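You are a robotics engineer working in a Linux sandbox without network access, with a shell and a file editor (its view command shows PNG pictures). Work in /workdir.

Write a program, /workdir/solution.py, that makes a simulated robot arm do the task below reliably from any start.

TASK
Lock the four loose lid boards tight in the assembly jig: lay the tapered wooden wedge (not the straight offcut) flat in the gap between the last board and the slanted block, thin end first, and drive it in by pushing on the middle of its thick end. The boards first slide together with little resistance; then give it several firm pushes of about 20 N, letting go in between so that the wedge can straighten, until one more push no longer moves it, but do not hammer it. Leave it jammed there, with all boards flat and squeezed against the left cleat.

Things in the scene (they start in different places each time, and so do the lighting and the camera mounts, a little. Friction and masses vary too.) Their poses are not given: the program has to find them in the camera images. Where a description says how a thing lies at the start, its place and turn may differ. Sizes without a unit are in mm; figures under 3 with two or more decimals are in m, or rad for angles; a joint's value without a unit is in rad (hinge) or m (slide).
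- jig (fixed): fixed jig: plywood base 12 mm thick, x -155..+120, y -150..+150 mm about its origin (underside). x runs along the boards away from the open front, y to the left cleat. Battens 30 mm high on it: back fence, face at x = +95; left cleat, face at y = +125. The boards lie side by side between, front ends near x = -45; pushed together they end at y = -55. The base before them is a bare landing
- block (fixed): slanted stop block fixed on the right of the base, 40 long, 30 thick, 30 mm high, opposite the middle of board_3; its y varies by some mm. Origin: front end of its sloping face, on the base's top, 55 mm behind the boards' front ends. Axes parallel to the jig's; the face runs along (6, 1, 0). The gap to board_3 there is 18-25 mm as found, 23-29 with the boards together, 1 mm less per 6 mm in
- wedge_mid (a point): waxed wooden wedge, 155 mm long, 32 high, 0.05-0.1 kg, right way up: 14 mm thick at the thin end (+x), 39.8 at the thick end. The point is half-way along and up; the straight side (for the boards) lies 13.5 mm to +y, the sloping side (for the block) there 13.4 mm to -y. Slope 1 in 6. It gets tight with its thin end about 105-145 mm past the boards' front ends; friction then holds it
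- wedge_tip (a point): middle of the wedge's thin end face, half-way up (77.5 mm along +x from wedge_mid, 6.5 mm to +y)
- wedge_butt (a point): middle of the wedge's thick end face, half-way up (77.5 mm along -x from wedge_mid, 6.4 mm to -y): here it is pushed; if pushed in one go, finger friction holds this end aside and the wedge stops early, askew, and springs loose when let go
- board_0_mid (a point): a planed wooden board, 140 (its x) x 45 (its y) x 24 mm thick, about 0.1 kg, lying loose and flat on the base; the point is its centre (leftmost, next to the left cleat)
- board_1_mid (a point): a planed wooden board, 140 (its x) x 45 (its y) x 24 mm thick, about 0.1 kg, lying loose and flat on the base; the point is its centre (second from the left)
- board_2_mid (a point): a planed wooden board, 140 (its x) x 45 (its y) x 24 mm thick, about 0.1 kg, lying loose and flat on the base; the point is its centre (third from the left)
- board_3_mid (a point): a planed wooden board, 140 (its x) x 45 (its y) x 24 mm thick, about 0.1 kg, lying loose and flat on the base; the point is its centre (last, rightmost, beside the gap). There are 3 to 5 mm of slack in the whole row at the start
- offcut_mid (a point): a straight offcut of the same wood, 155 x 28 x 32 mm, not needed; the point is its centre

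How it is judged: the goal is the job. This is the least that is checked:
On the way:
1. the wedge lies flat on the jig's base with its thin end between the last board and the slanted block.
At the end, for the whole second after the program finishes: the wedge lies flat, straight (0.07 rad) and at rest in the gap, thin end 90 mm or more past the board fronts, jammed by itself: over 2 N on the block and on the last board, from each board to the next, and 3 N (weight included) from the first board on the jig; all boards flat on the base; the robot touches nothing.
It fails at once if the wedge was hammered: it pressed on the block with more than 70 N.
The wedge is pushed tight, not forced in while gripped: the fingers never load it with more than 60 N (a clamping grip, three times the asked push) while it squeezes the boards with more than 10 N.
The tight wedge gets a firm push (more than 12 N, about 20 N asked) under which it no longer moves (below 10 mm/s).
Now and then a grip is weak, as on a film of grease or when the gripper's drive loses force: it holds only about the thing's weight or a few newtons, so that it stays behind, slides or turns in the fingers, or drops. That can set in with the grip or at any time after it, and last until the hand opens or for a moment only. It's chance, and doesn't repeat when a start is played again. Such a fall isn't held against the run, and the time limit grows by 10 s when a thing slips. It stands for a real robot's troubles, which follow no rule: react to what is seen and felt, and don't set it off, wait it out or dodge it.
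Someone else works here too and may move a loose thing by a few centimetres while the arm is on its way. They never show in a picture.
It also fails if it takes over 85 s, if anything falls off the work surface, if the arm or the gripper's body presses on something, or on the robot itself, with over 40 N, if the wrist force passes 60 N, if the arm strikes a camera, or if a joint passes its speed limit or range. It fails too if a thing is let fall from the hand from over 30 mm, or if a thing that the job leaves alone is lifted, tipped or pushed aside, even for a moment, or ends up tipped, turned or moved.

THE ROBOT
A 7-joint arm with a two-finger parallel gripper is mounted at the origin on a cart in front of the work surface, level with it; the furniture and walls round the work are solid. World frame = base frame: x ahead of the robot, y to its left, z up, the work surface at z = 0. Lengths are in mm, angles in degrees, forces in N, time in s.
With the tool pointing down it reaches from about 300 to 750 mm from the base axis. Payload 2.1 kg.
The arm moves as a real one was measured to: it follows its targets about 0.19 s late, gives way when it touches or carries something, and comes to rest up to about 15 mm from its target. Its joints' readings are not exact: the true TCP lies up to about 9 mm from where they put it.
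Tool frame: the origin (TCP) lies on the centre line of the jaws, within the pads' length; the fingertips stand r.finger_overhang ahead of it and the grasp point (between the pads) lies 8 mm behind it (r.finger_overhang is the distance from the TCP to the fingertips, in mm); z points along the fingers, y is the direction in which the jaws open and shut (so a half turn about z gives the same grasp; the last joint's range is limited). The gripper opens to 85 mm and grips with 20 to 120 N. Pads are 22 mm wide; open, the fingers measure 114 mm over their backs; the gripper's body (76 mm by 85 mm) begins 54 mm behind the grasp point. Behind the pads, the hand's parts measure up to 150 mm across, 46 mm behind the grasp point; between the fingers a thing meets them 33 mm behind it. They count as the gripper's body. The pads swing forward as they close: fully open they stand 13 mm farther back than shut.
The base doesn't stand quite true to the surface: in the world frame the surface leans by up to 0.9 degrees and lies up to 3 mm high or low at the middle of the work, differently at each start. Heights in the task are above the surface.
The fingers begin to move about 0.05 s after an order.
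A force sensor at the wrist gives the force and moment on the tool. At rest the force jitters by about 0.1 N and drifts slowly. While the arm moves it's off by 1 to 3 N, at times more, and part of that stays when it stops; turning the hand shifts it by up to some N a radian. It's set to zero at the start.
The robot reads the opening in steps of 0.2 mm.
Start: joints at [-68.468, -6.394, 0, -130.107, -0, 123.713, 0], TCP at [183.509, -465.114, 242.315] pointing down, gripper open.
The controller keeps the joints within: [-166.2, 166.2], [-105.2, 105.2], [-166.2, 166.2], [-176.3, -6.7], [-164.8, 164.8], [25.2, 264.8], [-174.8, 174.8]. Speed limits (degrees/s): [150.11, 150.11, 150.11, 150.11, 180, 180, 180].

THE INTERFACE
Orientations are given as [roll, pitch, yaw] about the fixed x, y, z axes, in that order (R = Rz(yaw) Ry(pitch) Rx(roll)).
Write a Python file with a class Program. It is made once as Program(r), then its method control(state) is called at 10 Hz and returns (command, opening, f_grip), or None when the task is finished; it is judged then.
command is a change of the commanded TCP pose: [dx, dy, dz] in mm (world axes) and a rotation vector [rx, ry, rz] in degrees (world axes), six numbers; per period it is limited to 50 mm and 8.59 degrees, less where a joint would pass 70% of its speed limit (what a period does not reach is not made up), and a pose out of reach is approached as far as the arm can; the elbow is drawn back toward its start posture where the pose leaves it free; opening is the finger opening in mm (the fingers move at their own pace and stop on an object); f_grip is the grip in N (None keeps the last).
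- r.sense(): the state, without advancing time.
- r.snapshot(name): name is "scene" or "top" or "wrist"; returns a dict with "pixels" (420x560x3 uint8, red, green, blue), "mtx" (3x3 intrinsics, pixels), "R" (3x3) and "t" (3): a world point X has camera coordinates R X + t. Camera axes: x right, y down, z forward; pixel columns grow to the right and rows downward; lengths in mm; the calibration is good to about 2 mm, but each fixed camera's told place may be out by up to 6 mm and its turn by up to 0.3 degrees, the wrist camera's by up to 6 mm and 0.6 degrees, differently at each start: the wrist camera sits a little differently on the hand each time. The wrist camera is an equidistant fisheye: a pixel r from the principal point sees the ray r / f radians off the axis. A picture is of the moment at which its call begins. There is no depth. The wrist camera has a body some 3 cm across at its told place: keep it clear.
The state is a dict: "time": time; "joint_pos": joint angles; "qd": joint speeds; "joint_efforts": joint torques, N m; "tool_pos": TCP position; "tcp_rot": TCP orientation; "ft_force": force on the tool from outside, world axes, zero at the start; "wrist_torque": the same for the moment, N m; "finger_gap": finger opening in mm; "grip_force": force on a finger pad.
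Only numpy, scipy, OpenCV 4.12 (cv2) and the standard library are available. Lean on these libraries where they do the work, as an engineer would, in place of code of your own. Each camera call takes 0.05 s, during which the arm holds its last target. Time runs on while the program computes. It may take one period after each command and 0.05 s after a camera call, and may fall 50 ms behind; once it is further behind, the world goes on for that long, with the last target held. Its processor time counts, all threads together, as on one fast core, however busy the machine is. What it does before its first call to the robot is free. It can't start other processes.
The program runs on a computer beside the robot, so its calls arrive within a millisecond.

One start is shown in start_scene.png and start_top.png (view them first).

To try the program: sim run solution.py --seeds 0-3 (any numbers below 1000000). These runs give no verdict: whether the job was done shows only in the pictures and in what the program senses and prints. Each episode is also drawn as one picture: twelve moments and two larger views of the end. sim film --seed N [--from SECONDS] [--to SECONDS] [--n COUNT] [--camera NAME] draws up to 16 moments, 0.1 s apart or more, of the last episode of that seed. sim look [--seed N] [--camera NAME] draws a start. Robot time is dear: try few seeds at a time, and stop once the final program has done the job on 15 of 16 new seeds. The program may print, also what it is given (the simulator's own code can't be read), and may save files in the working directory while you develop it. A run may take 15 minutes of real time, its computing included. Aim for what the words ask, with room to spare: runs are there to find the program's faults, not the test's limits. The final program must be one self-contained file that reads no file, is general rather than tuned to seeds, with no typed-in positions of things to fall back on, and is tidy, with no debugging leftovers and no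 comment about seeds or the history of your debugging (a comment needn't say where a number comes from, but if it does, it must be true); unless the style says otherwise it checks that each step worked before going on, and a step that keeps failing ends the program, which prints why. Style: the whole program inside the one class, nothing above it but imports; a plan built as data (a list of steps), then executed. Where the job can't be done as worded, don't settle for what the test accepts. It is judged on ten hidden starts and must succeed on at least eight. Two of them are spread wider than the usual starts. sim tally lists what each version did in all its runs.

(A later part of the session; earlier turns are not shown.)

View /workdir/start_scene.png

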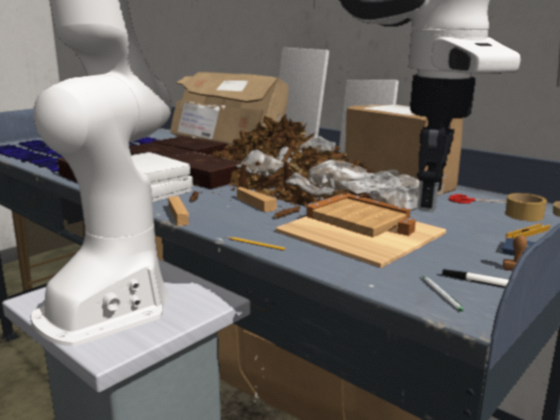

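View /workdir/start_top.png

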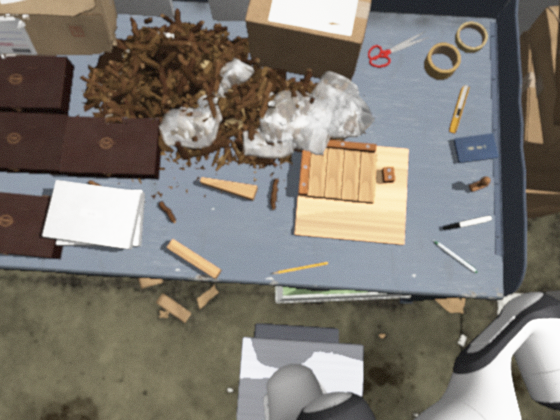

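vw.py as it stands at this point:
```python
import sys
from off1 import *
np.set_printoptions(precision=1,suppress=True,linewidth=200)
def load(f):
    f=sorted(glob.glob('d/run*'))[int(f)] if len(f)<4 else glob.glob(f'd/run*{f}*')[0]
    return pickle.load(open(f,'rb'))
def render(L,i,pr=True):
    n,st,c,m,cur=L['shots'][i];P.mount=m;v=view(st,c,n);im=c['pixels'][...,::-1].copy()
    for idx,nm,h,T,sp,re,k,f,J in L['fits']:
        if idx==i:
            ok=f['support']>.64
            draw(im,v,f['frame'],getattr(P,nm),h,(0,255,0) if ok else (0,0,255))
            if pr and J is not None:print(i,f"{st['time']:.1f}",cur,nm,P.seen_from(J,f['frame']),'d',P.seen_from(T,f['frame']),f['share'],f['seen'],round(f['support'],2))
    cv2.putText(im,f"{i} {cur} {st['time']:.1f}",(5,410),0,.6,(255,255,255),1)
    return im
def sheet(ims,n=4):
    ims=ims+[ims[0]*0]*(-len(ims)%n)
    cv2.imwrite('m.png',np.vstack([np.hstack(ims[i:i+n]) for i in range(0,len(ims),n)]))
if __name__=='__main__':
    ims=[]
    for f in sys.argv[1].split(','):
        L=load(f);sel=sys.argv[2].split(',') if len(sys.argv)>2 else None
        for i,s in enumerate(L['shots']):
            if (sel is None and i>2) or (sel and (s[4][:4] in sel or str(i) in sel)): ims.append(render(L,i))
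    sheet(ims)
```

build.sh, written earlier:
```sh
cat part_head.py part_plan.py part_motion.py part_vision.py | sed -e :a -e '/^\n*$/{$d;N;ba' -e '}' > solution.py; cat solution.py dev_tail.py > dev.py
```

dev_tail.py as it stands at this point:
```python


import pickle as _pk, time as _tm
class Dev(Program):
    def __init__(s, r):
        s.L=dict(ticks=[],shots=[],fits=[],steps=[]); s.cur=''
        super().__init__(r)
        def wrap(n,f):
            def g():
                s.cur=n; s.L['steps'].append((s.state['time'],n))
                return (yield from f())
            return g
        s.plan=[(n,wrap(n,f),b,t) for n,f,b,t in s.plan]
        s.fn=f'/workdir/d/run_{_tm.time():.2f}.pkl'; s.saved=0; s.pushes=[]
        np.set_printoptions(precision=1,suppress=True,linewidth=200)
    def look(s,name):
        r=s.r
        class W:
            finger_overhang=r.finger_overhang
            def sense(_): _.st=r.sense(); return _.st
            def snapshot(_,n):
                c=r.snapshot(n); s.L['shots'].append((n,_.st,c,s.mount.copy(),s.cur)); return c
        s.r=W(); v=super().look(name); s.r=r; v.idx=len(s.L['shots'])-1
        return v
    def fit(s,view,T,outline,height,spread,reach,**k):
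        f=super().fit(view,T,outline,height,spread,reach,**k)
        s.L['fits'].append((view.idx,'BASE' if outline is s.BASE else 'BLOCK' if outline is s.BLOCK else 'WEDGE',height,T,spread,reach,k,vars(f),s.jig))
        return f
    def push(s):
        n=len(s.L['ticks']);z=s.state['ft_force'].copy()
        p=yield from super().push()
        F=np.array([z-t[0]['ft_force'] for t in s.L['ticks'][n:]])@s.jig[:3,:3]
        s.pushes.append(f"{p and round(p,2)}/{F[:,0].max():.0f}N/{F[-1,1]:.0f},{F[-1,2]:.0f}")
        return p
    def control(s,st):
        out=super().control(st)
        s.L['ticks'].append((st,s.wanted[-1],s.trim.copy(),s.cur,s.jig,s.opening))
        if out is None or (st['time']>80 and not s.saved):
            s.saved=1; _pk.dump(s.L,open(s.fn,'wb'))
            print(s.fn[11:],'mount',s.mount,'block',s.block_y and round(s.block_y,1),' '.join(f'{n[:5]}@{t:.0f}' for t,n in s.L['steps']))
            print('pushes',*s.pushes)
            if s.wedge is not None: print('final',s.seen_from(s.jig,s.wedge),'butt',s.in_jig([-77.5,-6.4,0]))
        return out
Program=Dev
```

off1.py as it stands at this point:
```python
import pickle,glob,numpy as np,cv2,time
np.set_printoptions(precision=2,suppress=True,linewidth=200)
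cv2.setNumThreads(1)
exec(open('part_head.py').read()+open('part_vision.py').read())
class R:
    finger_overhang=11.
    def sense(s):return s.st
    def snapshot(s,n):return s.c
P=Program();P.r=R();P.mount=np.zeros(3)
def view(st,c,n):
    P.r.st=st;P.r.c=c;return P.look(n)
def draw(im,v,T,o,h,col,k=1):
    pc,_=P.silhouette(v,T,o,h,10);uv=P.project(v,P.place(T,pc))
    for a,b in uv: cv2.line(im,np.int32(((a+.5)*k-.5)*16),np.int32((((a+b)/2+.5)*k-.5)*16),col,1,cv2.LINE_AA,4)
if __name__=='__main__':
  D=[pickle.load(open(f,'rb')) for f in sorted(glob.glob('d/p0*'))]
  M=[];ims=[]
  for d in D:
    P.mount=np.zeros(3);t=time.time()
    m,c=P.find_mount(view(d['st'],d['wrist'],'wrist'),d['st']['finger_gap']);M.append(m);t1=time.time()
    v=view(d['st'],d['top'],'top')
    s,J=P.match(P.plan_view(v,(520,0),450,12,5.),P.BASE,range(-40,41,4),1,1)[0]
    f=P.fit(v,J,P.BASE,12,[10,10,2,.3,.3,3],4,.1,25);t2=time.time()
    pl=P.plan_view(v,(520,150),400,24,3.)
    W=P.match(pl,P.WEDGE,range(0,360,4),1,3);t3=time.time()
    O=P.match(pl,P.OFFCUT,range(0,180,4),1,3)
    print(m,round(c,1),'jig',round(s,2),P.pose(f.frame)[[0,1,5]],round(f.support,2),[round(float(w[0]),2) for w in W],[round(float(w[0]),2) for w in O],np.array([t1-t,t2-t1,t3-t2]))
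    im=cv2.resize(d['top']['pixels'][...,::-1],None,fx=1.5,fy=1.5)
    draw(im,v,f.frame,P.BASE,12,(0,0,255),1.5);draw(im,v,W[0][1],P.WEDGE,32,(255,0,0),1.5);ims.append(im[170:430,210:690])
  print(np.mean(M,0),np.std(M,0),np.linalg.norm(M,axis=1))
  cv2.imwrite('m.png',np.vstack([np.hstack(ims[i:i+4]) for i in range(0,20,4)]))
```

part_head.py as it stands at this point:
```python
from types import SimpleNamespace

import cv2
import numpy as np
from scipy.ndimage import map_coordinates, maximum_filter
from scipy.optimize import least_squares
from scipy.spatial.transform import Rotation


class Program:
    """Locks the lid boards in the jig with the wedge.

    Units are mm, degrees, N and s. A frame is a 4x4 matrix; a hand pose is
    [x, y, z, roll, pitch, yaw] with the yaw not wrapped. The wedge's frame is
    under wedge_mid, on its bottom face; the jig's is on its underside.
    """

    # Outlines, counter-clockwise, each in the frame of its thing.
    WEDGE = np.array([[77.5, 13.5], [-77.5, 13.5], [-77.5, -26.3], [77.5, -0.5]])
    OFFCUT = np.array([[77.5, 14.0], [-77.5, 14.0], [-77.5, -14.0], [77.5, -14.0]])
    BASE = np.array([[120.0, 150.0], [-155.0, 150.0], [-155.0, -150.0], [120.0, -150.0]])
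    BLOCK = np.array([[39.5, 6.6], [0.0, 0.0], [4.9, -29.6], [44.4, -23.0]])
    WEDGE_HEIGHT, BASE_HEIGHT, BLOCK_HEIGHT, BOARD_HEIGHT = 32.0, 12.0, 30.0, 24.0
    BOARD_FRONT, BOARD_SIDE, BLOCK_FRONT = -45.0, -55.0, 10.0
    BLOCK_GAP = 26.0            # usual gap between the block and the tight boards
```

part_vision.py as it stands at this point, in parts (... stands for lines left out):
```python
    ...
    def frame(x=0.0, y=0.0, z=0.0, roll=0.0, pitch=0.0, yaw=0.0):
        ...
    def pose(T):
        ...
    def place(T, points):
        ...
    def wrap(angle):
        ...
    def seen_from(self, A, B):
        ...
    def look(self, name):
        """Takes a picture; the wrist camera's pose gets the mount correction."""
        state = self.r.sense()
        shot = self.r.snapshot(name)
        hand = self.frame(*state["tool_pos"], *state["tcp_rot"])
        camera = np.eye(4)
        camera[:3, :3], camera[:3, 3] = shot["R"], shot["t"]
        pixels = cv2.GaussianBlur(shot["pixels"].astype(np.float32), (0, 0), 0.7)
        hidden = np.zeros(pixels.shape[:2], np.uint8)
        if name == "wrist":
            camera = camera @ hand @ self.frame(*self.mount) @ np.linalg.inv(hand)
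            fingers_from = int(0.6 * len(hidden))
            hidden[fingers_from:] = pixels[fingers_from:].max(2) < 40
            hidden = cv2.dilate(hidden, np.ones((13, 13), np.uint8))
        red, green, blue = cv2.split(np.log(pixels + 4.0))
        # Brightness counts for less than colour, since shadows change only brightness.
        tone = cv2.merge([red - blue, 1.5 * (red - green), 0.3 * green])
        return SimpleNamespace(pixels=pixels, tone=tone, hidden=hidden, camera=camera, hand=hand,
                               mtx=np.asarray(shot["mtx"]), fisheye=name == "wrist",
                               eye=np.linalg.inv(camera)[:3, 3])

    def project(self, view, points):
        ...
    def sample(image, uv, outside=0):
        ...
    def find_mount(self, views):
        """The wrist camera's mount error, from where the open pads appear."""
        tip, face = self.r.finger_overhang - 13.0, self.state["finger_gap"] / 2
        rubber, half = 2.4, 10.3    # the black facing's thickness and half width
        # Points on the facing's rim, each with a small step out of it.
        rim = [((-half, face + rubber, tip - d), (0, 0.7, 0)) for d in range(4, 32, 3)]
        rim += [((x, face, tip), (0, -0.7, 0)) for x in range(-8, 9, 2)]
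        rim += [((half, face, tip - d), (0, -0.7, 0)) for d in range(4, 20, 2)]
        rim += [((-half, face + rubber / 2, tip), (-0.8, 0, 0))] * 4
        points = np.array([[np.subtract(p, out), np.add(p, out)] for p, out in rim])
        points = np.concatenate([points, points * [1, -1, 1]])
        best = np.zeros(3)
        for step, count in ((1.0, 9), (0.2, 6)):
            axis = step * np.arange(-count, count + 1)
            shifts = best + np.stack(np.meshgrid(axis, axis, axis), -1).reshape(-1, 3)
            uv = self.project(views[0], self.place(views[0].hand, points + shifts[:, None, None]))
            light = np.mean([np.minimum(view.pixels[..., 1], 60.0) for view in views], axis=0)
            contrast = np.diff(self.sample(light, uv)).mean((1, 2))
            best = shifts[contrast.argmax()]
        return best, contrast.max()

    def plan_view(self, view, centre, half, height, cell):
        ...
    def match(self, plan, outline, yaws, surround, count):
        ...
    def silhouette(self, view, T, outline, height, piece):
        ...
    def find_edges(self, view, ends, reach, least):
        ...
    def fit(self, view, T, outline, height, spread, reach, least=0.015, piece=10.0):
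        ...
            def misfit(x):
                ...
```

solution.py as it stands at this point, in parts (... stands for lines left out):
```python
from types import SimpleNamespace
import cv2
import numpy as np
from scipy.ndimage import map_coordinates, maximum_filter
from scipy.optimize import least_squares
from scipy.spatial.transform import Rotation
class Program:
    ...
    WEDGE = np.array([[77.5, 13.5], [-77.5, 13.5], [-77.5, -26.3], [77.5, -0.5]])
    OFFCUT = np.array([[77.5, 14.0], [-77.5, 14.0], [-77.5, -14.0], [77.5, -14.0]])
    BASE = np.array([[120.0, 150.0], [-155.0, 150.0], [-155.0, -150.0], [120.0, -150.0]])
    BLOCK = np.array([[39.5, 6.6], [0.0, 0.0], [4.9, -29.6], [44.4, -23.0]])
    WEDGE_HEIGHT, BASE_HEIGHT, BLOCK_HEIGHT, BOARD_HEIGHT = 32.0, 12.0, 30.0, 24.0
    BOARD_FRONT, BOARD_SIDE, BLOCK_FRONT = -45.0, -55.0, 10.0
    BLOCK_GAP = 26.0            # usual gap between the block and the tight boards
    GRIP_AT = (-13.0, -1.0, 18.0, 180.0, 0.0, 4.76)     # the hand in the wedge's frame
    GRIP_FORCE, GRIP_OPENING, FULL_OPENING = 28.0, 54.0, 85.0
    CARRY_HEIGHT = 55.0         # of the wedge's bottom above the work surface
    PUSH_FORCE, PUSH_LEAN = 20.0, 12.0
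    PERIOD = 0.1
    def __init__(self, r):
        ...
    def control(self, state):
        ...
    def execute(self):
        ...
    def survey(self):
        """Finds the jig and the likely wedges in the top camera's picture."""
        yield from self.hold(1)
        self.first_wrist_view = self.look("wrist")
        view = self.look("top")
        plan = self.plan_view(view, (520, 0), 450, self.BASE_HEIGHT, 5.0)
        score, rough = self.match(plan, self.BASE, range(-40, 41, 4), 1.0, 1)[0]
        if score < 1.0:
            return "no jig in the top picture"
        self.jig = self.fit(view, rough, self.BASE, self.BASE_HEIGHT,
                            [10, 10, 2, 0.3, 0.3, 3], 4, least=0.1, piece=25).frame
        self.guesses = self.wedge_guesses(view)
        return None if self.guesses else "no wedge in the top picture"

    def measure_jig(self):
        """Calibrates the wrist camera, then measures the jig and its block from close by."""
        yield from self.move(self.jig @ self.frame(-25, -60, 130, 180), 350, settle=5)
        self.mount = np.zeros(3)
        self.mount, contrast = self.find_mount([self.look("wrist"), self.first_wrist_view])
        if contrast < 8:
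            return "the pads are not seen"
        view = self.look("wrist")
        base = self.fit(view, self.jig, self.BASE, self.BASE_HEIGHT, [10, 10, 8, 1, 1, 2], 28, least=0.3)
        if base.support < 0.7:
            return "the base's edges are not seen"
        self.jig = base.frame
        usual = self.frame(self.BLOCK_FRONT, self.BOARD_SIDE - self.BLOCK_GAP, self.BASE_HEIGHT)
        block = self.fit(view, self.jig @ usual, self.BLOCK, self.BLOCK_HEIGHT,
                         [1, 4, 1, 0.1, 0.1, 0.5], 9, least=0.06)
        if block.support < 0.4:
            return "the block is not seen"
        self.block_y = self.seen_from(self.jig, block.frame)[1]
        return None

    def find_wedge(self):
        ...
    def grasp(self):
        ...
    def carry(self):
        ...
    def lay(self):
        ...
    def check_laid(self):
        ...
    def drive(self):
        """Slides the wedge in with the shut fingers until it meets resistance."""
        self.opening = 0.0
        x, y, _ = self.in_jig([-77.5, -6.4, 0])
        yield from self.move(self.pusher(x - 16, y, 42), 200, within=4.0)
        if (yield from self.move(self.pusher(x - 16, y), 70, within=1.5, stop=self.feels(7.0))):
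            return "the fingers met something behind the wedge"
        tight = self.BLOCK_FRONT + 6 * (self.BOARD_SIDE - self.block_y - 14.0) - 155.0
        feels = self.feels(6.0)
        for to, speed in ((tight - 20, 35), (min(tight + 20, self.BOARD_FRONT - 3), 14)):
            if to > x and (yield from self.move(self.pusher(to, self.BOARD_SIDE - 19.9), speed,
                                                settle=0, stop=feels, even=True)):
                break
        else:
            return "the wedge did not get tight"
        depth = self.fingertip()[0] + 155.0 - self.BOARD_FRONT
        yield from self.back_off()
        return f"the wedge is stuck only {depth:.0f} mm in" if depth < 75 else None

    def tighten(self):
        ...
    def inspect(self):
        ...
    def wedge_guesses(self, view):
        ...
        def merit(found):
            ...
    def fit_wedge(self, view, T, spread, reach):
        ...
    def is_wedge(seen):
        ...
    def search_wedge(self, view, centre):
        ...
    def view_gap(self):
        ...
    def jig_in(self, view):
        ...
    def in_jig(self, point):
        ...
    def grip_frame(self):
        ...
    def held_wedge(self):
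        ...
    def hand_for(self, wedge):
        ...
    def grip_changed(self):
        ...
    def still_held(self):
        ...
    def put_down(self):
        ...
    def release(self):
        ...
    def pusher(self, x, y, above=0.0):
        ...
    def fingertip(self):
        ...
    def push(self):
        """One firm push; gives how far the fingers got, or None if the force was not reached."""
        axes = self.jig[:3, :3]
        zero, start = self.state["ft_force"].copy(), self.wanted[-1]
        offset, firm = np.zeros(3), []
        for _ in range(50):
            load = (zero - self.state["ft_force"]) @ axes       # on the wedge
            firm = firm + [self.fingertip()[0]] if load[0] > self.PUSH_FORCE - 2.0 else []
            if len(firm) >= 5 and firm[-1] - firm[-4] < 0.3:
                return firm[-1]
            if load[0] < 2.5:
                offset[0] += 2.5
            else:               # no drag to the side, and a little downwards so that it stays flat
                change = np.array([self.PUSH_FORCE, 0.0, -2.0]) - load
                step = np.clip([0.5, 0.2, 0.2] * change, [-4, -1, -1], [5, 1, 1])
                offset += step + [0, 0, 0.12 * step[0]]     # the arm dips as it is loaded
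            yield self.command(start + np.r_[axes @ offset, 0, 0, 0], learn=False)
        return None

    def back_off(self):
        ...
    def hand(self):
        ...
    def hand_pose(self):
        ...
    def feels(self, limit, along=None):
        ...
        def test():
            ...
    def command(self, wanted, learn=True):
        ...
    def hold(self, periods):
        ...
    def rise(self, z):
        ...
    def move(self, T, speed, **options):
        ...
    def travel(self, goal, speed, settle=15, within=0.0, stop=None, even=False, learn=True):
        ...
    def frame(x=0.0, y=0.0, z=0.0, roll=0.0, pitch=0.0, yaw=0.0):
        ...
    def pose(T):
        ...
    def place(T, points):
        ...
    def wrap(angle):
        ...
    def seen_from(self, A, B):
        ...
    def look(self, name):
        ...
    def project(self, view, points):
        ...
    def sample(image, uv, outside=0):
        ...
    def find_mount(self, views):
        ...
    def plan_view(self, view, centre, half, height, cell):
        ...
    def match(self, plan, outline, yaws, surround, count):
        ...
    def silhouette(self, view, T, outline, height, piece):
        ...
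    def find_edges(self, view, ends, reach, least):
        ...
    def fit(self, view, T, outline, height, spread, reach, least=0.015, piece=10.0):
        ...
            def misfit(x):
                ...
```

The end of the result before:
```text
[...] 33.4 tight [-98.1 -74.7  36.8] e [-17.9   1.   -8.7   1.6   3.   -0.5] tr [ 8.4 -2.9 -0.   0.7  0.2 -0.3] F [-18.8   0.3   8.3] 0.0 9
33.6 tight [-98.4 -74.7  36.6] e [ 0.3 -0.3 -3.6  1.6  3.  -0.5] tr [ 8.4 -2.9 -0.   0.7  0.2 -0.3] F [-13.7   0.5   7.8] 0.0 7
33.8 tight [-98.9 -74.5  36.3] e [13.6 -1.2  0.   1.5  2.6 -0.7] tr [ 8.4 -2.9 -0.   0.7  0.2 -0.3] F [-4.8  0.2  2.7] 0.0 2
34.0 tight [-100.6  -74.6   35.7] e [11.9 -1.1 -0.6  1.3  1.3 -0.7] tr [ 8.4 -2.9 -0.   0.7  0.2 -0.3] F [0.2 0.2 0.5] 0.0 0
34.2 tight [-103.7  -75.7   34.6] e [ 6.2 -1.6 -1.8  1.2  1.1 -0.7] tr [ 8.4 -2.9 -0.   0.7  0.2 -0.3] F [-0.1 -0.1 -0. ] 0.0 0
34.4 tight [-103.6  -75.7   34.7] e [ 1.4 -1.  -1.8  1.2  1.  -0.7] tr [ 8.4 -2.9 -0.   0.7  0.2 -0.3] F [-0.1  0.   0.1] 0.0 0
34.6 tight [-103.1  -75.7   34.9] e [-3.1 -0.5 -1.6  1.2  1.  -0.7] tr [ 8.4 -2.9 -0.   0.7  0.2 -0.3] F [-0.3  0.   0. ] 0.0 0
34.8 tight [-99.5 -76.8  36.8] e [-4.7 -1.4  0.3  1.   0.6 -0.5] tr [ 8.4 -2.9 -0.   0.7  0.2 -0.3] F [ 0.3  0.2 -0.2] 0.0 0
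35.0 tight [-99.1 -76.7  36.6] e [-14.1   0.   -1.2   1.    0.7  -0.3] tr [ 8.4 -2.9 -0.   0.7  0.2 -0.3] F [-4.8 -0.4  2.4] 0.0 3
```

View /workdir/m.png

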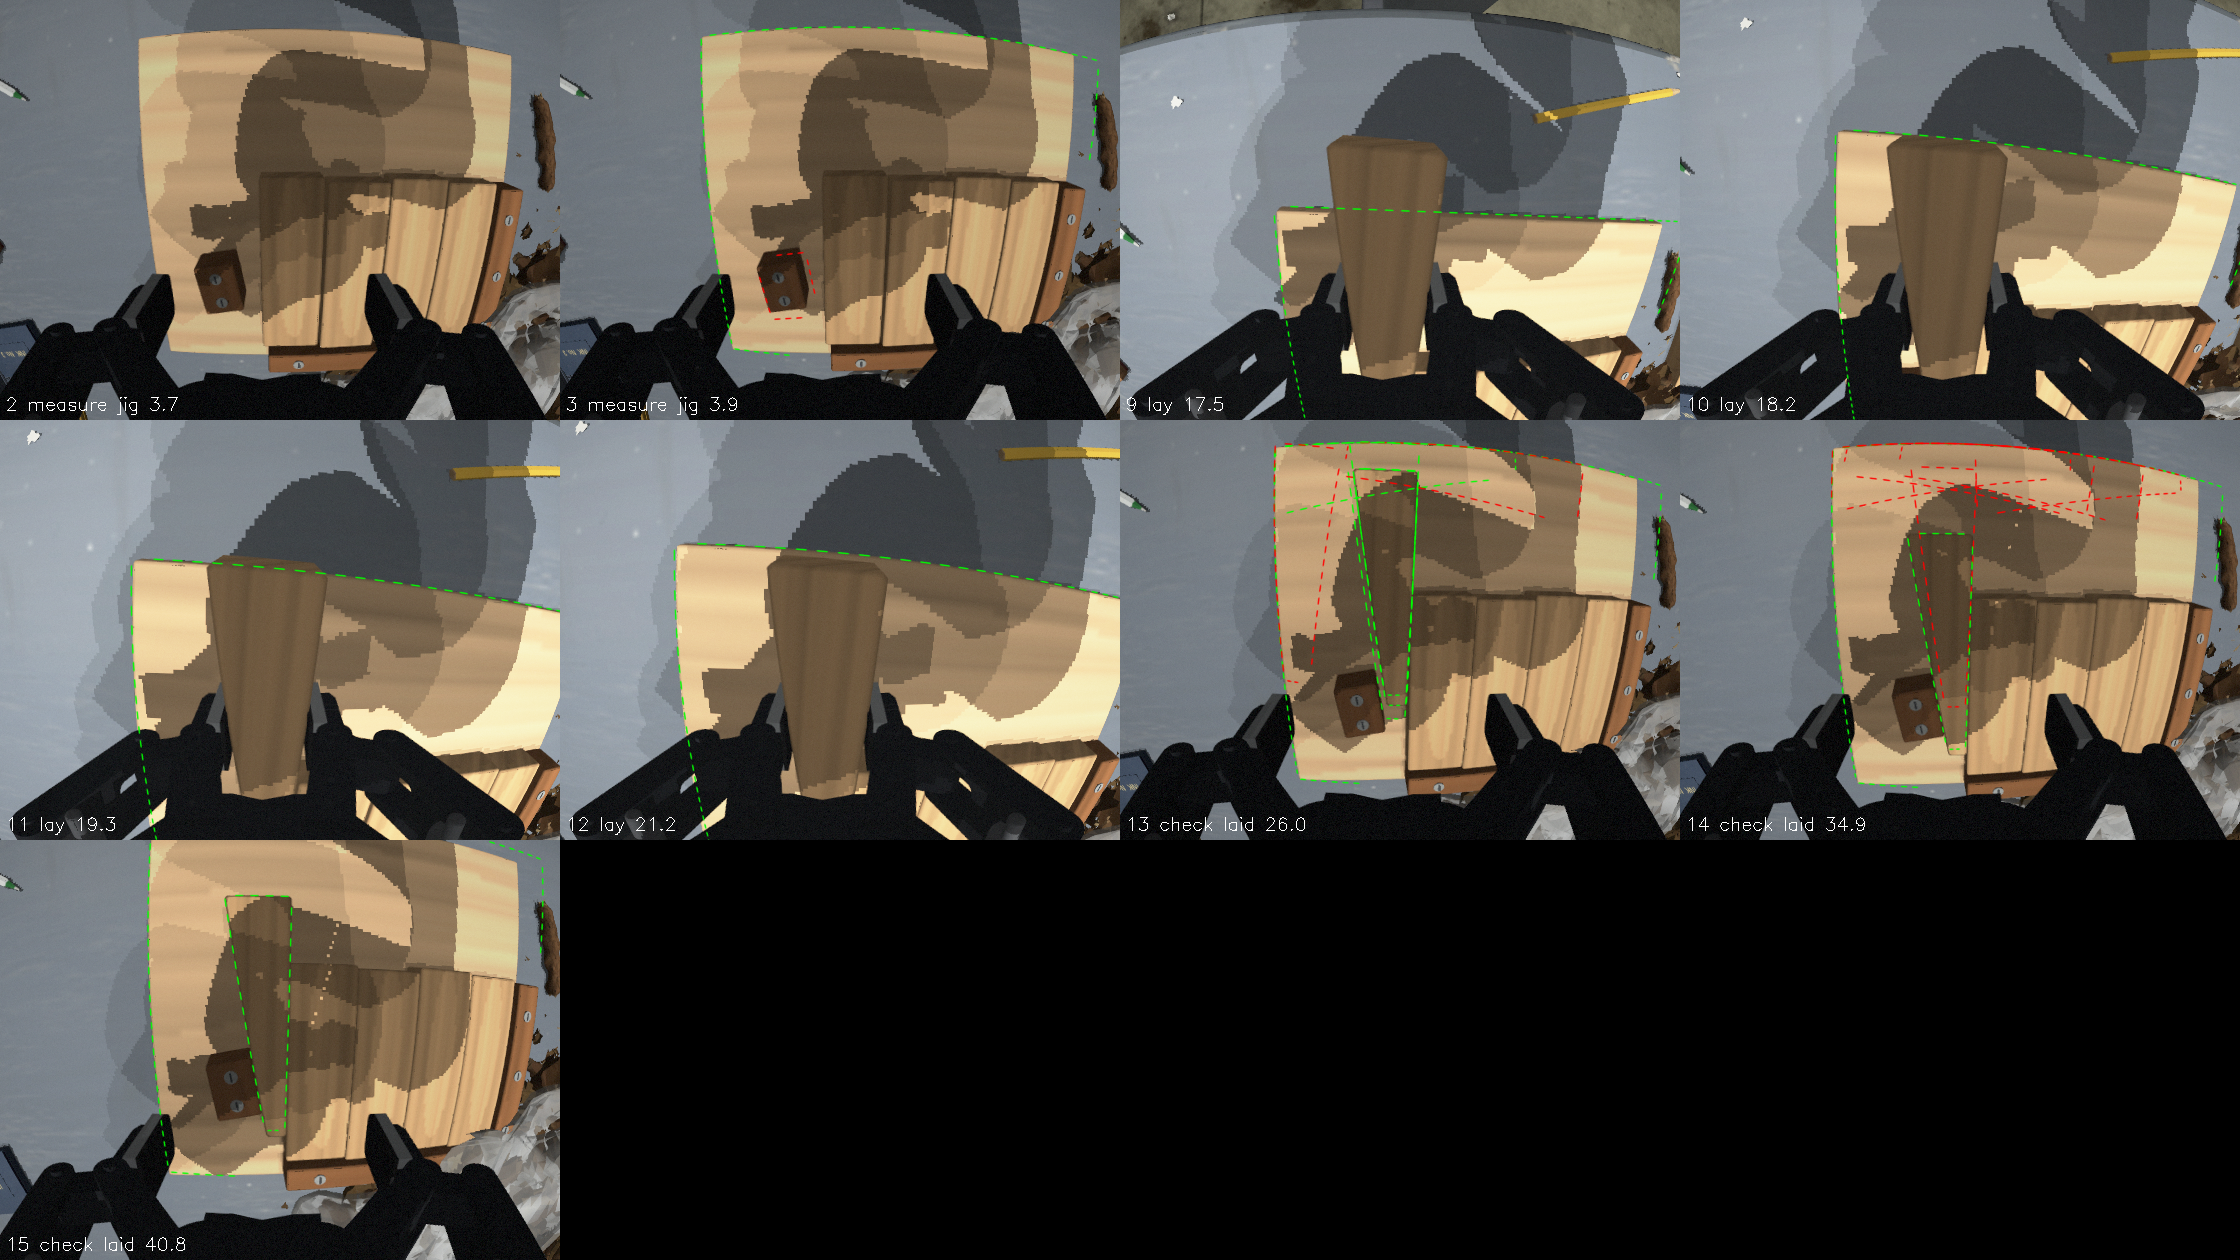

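```bash
cd /workdir; cat > ed.py <<'E'
class F:
    def __init__(s,f): s.f=f; s.s=open(f).read()
    def rep(s,a,b):
        assert s.s.count(a)==1,(s.s.count(a),a)
        s.s=s.s.replace(a,b); open(s.f,'w').write(s.s)
    def between(s,a,b,new):
        i=s.s.index(a);j=s.s.index(b,i);s.s=s.s[:i]+new+s.s[j:]; open(s.f,'w').write(s.s)
E
python3 - <<'E'
from ed import F
p=F('part_plan.py')
p.between('''        view = self.look("wrist")
        base = self.fit(view, self.jig, self.BASE, self.BASE_HEIGHT, [10''','        self.jig = base.frame','''        view = self.look("wrist")
        x, y, _, _, _, yaw = self.pose(self.jig)
        plan = self.plan_view(view, (x, y), 210, self.BASE_HEIGHT, 4.0)
        _, rough = self.match(plan, self.BASE, yaw + np.arange(-4, 5), 1.0, 1)[0]
        base = self.fit(view, rough, self.BASE, self.BASE_HEIGHT, [6, 6, 8, 1, 1, 1.5], 12, least=0.3)
        if base.share[:3].min() < 0.6:
            self.jig = rough
            return "the base's edges are not seen"
''')
p.rep("(min(tight + 20, self.BOARD_FRONT - 3), 14)","(self.BOARD_FRONT - 3, 14)")
p.rep("np.clip([0.5, 0.2, 0.2] * change, [-4, -1, -1], [5, 1, 1])","np.clip([0.5, 0.2, 0.35] * change, [-4, -1, -2], [5, 1, 2])")
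E
sed -i "s/run_{_tm.time():.2f}/run_{_tm.time():.4f}/" dev_tail.py
sh build.sh; sed -i "s/exec(open('part_head.py').read()+open('part_vision.py').read())/exec(open('solution.py').read())/; s/P=Program();/P=Program.__new__(Program);/" off1.py
cat > off6.py <<'E'
from vw import *
ims=[]
for f in sorted(glob.glob('d/run*')):
    L=pickle.load(open(f,'rb'));n,st,c,m,cur=L['shots'][3];P.mount=m;v=view(st,c,n)
    J=L['fits'][0][7]['frame'];x,y,_,_,_,yaw=P.pose(J);t=time.time()
    plan=P.plan_view(v,(x,y),210,12,4.);s,rough=P.match(plan,P.BASE,yaw+np.arange(-4,5),1.,1)[0]
    b=P.fit(v,rough,P.BASE,12,[6,6,8,1,1,1.5],12,least=.3)
    k=P.fit(v,b.frame@P.frame(10,-81,12),P.BLOCK,30,[1,4,1,.1,.1,.5],9,least=.06)
    print(f[-10:],round(s,2),P.seen_from(J,b.frame),P.seen_from(rough,b.frame),b.share,P.seen_from(b.frame,k.frame)[:3],k.share,k.seen,round(time.time()-t,2))
    im=c['pixels'][...,::-1].copy();draw(im,v,b.frame,P.BASE,12,(0,255,0));draw(im,v,k.frame,P.BLOCK,30,(0,255,0));ims.append(im)
sheet(ims[-12:])
E
python3 off6.py; python3 vw.py 931.69 lay,chec,insp >/tmp/o; cat /tmp/o; python3 off6.py >/dev/null
```

View /workdir/m.png

```text
718.27.pkl 1.25 [-1.9 -8.2 -6.1 -0.6 -0.3  0.6] [-1.2  2.  -4.2 -0.7 -0.4  0.6] [1. 1. 1. 1.] [  9.7 -78.4  11.4] [0. 0. 1. 1.] [4. 3. 4. 3.] 0.07
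821.20.pkl 1.16 [  3.5 -16.6  -7.9  -0.7   0.4   0.4] [-0.   6.  -6.  -0.8  0.4  1.4] [1. 1. 1. 1.] [  9.2 -80.8  11.9] [0.  0.7 1.  1. ] [4. 3. 4. 3.] 0.06
821.24.pkl 1.09 [-1.2 -5.2 -9.9 -0.8 -0.9  0.2] [ 1.   0.7 -7.7 -1.  -1.   0.2] [1. 1. 1. 1.] [  9.7 -81.   11.3] [0. 0. 1. 1.] [4. 3. 4. 3.] 0.06
821.28.pkl 1.03 [-3.1 -7.9 -8.8  0.2 -0.2  0.2] [ 1.8  2.6 -7.1  0.1 -0.3  0.2] [1. 1. 1. 1.] [  9.4 -79.5  11.6] [0.  0.3 1.  1. ] [3. 3. 4. 3.] 0.06
931.52.pkl 1.12 [ 0.1 -7.8 -6.3  0.1 -0.8  0.6] [ 1.4  2.4 -4.  -0.  -0.9  0.6] [1. 1. 1. 1.] [  9.2 -78.6  11.4] [0. 0. 1. 1.] [0. 1. 3. 3.] 0.06
931.69.pkl 1.2 [-1.4 -5.9 -5.4 -0.6  0.2  0.2] [ 0.3  4.2 -3.4 -0.7  0.1  1.2] [1. 1. 1. 1.] [  9.7 -79.7  11.8] [0. 0. 1. 1.] [0. 3. 4. 3.] 0.06
931.75.pkl 1.1 [ 7.5 -9.  -4.6 -0.4  0.4  0.8] [ 0.4  0.2 -3.1 -0.5  0.4 -0.2] [0.9 1.  1.  0. ] [ 11.  -80.2  12.1] [0. 0. 1. 1.] [4. 3. 4. 3.] 0.06
966.60.pkl 1.23 [ 1.3 -4.6 -6.6 -0.4  0.1  0.1] [-0.3  1.6 -4.7 -0.5  0.   0.1] [1. 1. 1. 1.] [  9.4 -81.   11.6] [0. 0. 1. 1.] [0. 3. 4. 3.] 0.06
966.61.pkl 1.2 [-6.9 -7.8 -7.4 -0.8  0.7  0.5] [-0.2  1.7 -5.6 -0.9  0.7  0.5] [1.  1.  1.  0.6] [ 10.1 -78.8  10.8] [1. 0. 1. 1.] [4. 3. 4. 3.] 0.06
968.99.pkl 1.17 [  1.6 -10.9  -6.4  -0.7   0.2   0.6] [ 2.3  3.2 -5.6 -0.7  0.3  0.6] [1. 1. 1. 1.] [  9.8 -82.4  11.5] [0. 0. 1. 1.] [4. 3. 4. 3.] 0.06
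969.54.pkl 1.14 [10.4 -4.1 -7.6 -0.3 -0.7  0.2] [-0.7  4.6 -5.4 -0.4 -0.8  0.2] [1. 1. 1. 1.] [ 10.  -78.5  11.4] [0.8 0.  1.  1. ] [4. 3. 4. 3.] 0.06
9 13.7 lay BASE [-0.1  3.7  0.8  0.1  0.   0.2] d [-0.1  3.7  0.8  0.1  0.   0.2] [1.  0.8 1.  0. ] [ 3. 29.  7.  0.] 0.82
10 14.7 lay BASE [-1.  -1.2  0.  -0.  -0.  -0. ] d [-1.  -1.2  0.  -0.  -0.  -0. ] [0. 1. 1. 0.] [ 0. 27. 11.  0.] 1.0
11 15.7 lay BASE [-0.2  1.  -0.   0.   0.   0. ] d [-0.2  1.  -0.   0.   0.   0. ] [0.  0.8 1.  0. ] [ 0. 24.  8.  0.] 0.84
12 17.7 lay BASE [ 0.1  0.1 -0.   0.   0.   0. ] d [ 0.1  0.1 -0.   0.   0.   0. ] [0. 1. 1. 0.] [ 0. 24.  9.  0.] 1.0
13 22.2 check laid BASE [ 0.5 -3.9 -0.7 -0.1 -0.  -0.2] d [ 0.5 -3.9 -0.7 -0.1 -0.  -0.2] [1. 1. 1. 1.] [ 8. 30. 20.  6.] 1.0
13 22.2 check laid WEDGE [-54.1 -75.5  10.8   0.2   0.9  -0.4] d [-0.2  0.3  1.  -0.   0.1 -0.2] [1.  1.  0.9 1. ] [22.  6. 19.  2.] 0.98
14 42.7 inspect BASE [ 0.8 -4.4 -1.2 -0.  -0.  -0.2] d [ 0.8 -4.4 -1.2 -0.  -0.  -0.2] [1. 1. 1. 1.] [ 8.  4. 20.  5.] 1.0
14 42.7 inspect WEDGE [ -1.4 -73.4   6.5  -0.    0.6  -0.2] d [-3.4 -0.5 -4.3  0.   0.6 -0.1] [1. 1. 1. 0.] [22.  6. 22.  2.] 0.92
```

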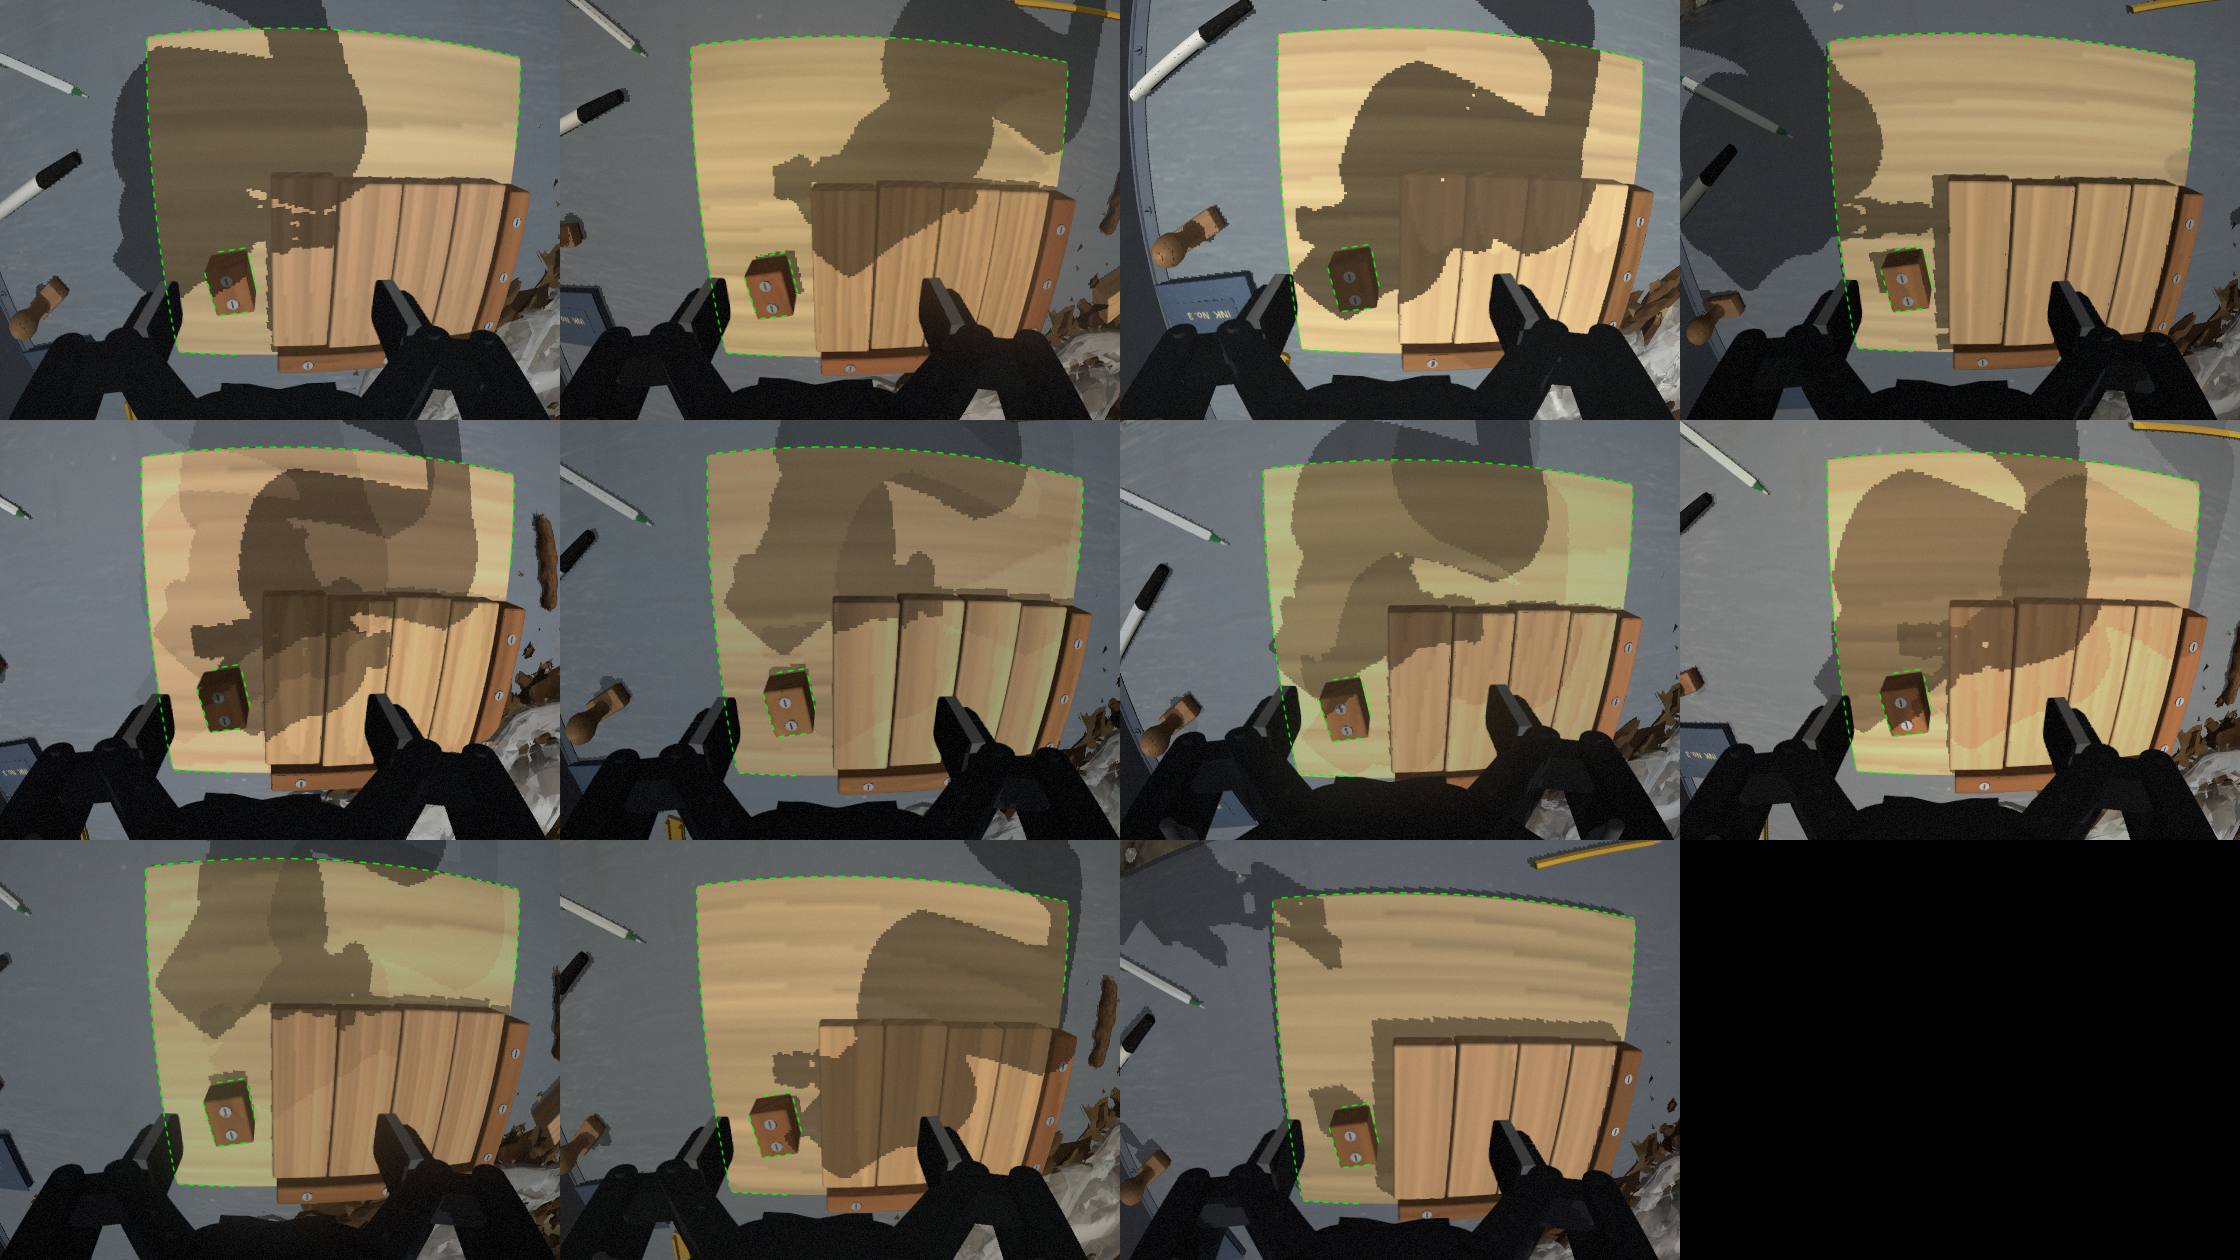

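```bash
cd /workdir; cat > off7.py <<'E'
from vw import *
ims=[]
for f in sorted(glob.glob('d/run*'))[:8]:
    L=pickle.load(open(f,'rb'));n,st,c,m,cur=L['shots'][3];P.mount=m;v=view(st,c,n)
    J=L['fits'][0][7]['frame'];x,y,_,_,_,yaw=P.pose(J)
    plan=P.plan_view(v,(x,y),210,12,4.);s,rough=P.match(plan,P.BASE,yaw+np.arange(-4,5),1.,1)[0]
    b=P.fit(v,rough,P.BASE,12,[6,6,8,1,1,1.5],12,least=.3)
    k=P.fit(v,b.frame@P.frame(10,-81,12),P.BLOCK,30,[1,4,1,.1,.1,.5],9,least=.06)
    im=cv2.resize(c['pixels'][...,::-1],None,fx=5,fy=5,interpolation=cv2.INTER_CUBIC);draw(im,v,k.frame,P.BLOCK,30,(0,255,0),5);ims.append(im[1150:1650,900:1350])
sheet(ims)
E
python3 off7.py
cat > touch_tail.py <<'E'

class T(Program):
    def __init__(s,r):
        super().__init__(r); s.plan=s.plan[:2]+[('t',s.touch,'t',1)]
    def touch(s):
        s.opening=0
        yield from s.move(s.jig@s.frame(-100,-70,60,180),200,within=2)
        s.jig=s.jig_in(s.look('wrist'))
        yield from s.move(s.jig@s.frame(-100,-70,36,180),50,within=2)
        z0=s.state['ft_force'][2];rec=[]
        def stop():
            rec.append((round(s.seen_from(s.jig,s.hand())[2]-11-12,1),round(s.state['ft_force'][2]-z0,1)));return rec[-1][1]>3
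        yield from s.move(s.jig@s.frame(-100,-70,10,180),10,stop=stop,even=True)
        print(s.mount,[tuple(map(float,x)) for x in rec[-6:]])
Program=T
E
cat solution.py touch_tail.py > touch.py; sim run touch.py --seeds 0-2 | grep -v picture
```

View /workdir/m.png

```text
seed 0: ran (8.98 s, 1.13 s of it while the program computed)
  peaks (forces smoothed over 0.04 s; joint_speed as a share of its limit): {'wrist_N': 6.62, 'joint_speed': 0.2}
  printed:
    [ 4.8 -0.6 -3.6] [(7.5, 0.1), (6.6, 0.3), (5.7, -0.1), (4.8, 0.1), (3.9, -0.0), (3.4, 5.7)]
    Done: the wedge is jammed and the boards are locked.
seed 1: ran (8.19 s, 1.14 s of it while the program computed)
  peaks (forces smoothed over 0.04 s; joint_speed as a share of its limit): {'wrist_N': 8.77, 'joint_speed': 0.2}
  printed:
    [ 4.   5.4 -3.2] [(8.2, 0.4), (7.0, 0.4), (5.9, 0.2), (4.9, 0.3), (4.0, 0.8), (3.7, 5.7)]
    Done: the wedge is jammed and the boards are locked.
seed 2: ran (8.58 s, 1.13 s of it while the program computed)
  peaks (forces smoothed over 0.04 s; joint_speed as a share of its limit): {'wrist_N': 6.38, 'joint_speed': 0.18}
  printed:
    [ 6.   0.6 -1.2] [(7.7, -0.3), (6.5, -0.1), (5.6, 0.4), (4.7, 0.3), (3.8, 0.3), (3.1, 6.6)]
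    Done: the wedge is jammed and the boards are locked.
3 run
```

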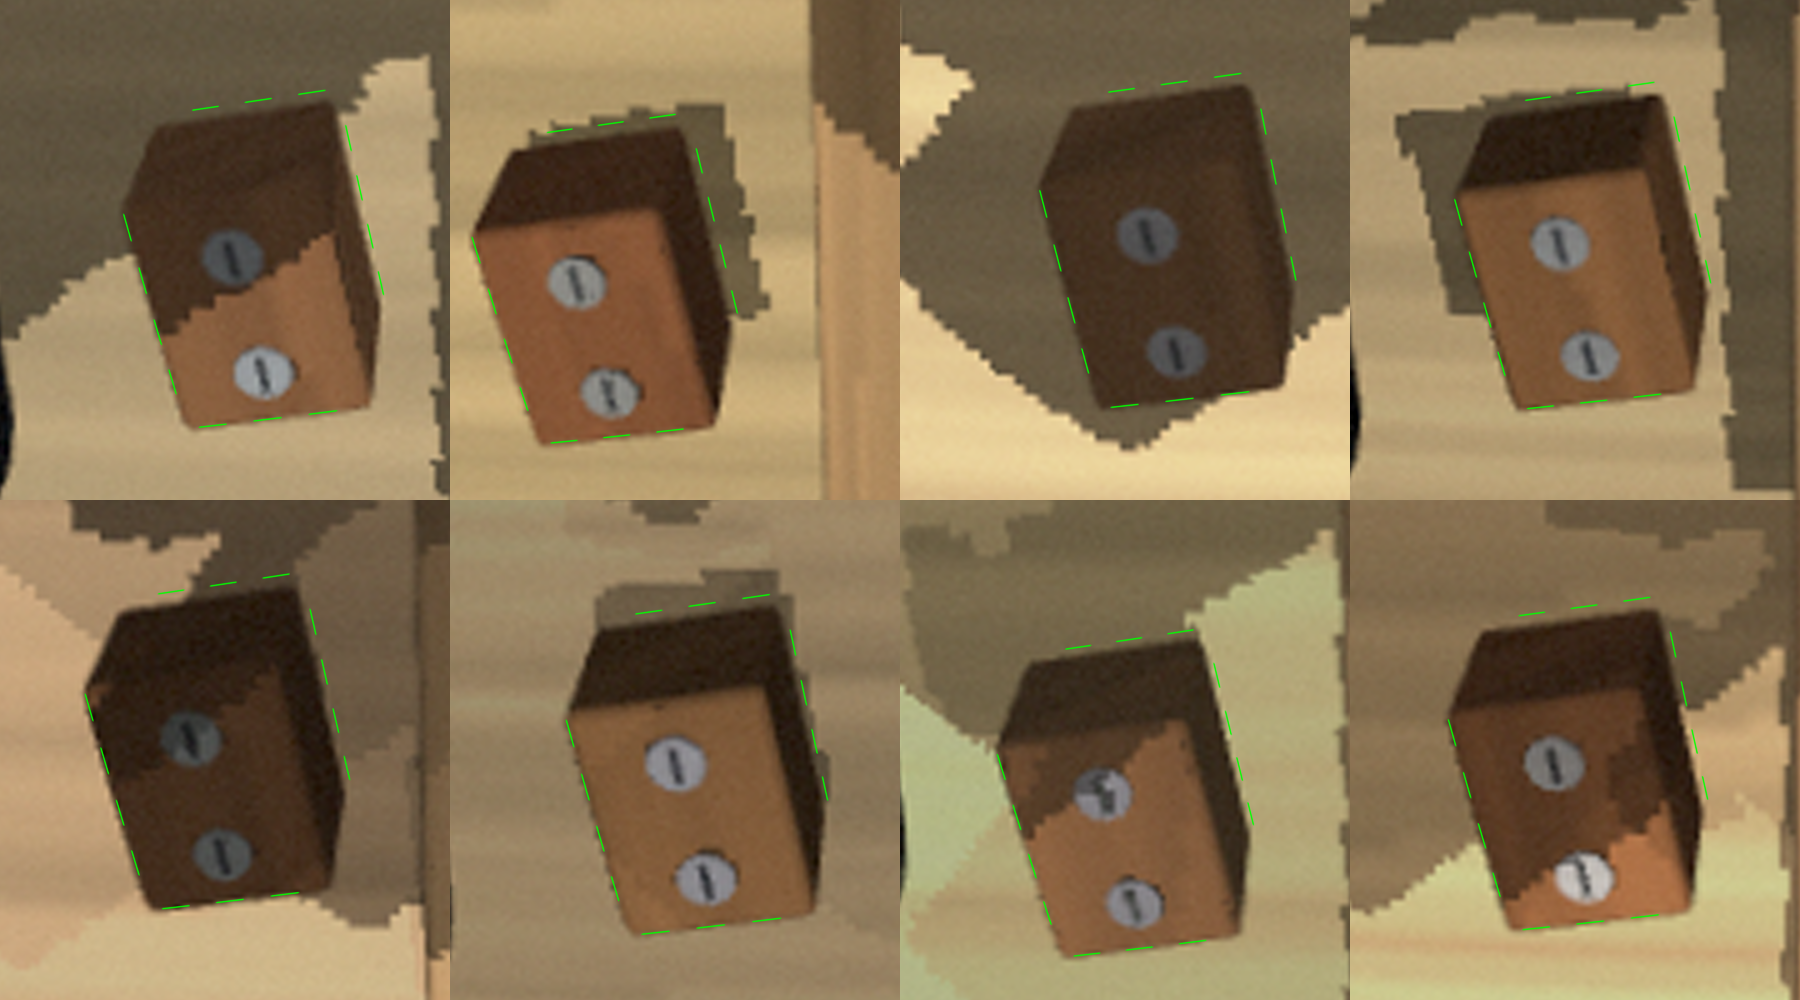

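```bash
cd /workdir; python3 - <<'E'
from ed import F
h=F('part_head.py')
h.rep("    BLOCK = np.array([[39.5, 6.6], [0.0, 0.0], [4.9, -29.6], [44.4, -23.0]])","    BLOCK = np.array([[38.6, 5.7], [1.1, -0.5], [5.8, -28.7], [43.3, -22.5]])   # less its rounded edges")
v=F('part_vision.py')
v.rep("        return best, contrast.max()","        bias = [1.5, 0.0, -3.3]     # of this method, as found by touching with the fingertips\n        return best - bias, contrast.max()")
v.rep('''            fingers_from = int(0.6 * len(hidden))
            hidden[fingers_from:] = pixels[fingers_from:].max(2) < 40
''','''            # The gripper is the black thing in the picture's lower part.
            hidden[:] = (pixels.max(2) < 40) & (pixels[..., 0] - pixels[..., 2] < 8)
            hidden[:int(0.6 * len(hidden))] = 0
''')
E
sh build.sh; cat > inj_tail.py <<'E'

class Inj(Program):
    done=0;t0=None
    def control(s,st):
        if s.cur==STEP and s.t0 is None: s.t0=st['time']
        if s.t0 is not None and s.done<DUR+2 and st['time']>=s.t0+WHEN:
            s.done+=1; st=dict(st); st['finger_gap']=s.held_gap
            out=super().control(st)
            if s.done==1: print('inject at',s.seen_from(s.jig,s.held_wedge()))
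            return (out[0],s.held_gap+2.5,out[2]) if s.done<=DUR else out
        return super().control(st)
Program=Inj
E
mk(){ (cat dev.py; echo "STEP='$2';WHEN=$3;DUR=$4"; cat inj_tail.py) > $1; }
mk injA.py carry 0.4 4; mk injB.py carry 2.2 4; mk injC.py carry 3.6 4; mk injD.py lay 0.8 4
sim run injA.py --seeds 7-7; sim run injB.py --seeds 12-12; sim run injC.py --seeds 13-13; sim run injD.py --seeds 14-14
```

```text
seed 7: ran (53.88 s, 2.33 s of it while the program computed)
  peaks (forces smoothed over 0.04 s; joint_speed as a share of its limit): {'wrist_N': 19.37, 'joint_speed': 0.36}
  printed:
    inject at [-202.6  427.9   35.1   -0.5    0.3  169.9]
    13.0 s, carry: the wedge slipped as it was lifted
    The wedge is 114 mm in and 0.1 degrees askew.
    Done: the wedge is jammed and the boards are locked.
    run_1799224134.4528.pkl mount [0.3 3.  0.1] block -79.4 surve@0 measu@0 find @4 grasp@7 carry@11 find @13 grasp@15 carry@18 lay@24 check@30 drive@31 tight@38 inspe@50
    pushes -85.19/19N/0,-3 -85.2/19N/1,-3 -85.17/19N/1,-3 -85.2/19N/0,-3
    final [ -8.4 -68.4  12.8  -0.1   0.1   0.1] butt [-85.9 -75.   12.9]
seed 7 drawn, picture: /workdir/pics/film_37_7.png
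1 run
seed 12: ran (52.0 s, 2.3 s of it while the program computed)
  peaks (forces smoothed over 0.04 s; joint_speed as a share of its limit): {'wrist_N': 19.72, 'joint_speed': 0.38}
  printed:
    inject at [-120.7  262.5   58.9    0.6    0.6   19. ]
    13.9 s, carry: the wedge slipped on the way
    The wedge is 133 mm in and 0.0 degrees askew.
    Done: the wedge is jammed and the boards are locked.
    run_1799224179.9010.pkl mount [-2.1  1.8 -2.7] block -82.5 surve@0 measu@0 find @4 grasp@6 carry@10 find @14 grasp@15 carry@19 lay@23 check@28 drive@29 tight@36 inspe@49
    pushes -65.9/19N/1,-3 -65.93/19N/0,-3 -65.92/19N/1,-3 -65.94/19N/0,-3
    final [ 10.2 -68.2  13.8  -0.1   1.2   0. ] butt [-67.3 -74.6  15.4]
seed 12 drawn, picture: /workdir/pics/film_38_12.png
1 run
seed 13: ran (38.43 s, 5.88 s of it while the program computed)
  peaks (forces smoothed over 0.04 s; joint_speed as a share of its limit): {'wrist_N': 3.66, 'joint_speed': 0.58}; upsets: ['wedge was moved 32 mm at 5.3 s']
  printed:
    inject at [-131.3  242.4   55.4   -1.2   -0.3   12.4]
    16.7 s, carry: the wedge slipped on the way
    18.2 s, find wedge: no wedge where it was expected
    25.9 s, find wedge: no wedge where it was expected
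    28.7 s, find wedge: no wedge where it was expected
    36.5 s, find wedge: no wedge where it was expected
    Stopped: 'find wedge' failed 4 times.
    run_1799224220.8098.pkl mount [ 0.3 -1.6 -1.5] block -78.7 surve@0 measu@0 find @4 grasp@7 carry@11 find @17 find @18 find @26 find @29
    pushes
seed 13 drawn, picture: /workdir/pics/film_39_13.png
1 run
seed 14: ran (56.68 s, 2.93 s of it while the program computed)
  peaks (forces smoothed over 0.04 s; joint_speed as a share of its limit): {'wrist_N': 19.66, 'joint_speed': 0.37}
  printed:
    inject at [-78.  -79.   51.7   0.3  -0.2   0.1]
    18.7 s, check laid: the thin end is not in the gap (at -5, -72 mm, turned 0 degrees)
    The wedge is 123 mm in and -0.0 degrees askew.
    Done: the wedge is jammed and the boards are locked.
    run_1799224259.0803.pkl mount [2.7 0.  0.3] block -80.7 surve@0 measu@0 find @3 grasp@6 carry@10 lay@15 check@17 find @19 grasp@21 carry@25 lay@27 check@33 drive@34 tight@41 inspe@53
    pushes -75.89/19N/-0,-3 -75.64/19N/-0,-3 -75.45/19N/-1,-3 -75.37/19N/-0,-3
    final [  0.7 -69.1   7.3   0.1   0.4  -0. ] butt [-76.8 -75.5   7.9]
seed 14 drawn, picture: /workdir/pics/film_40_14.png
1 run
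```

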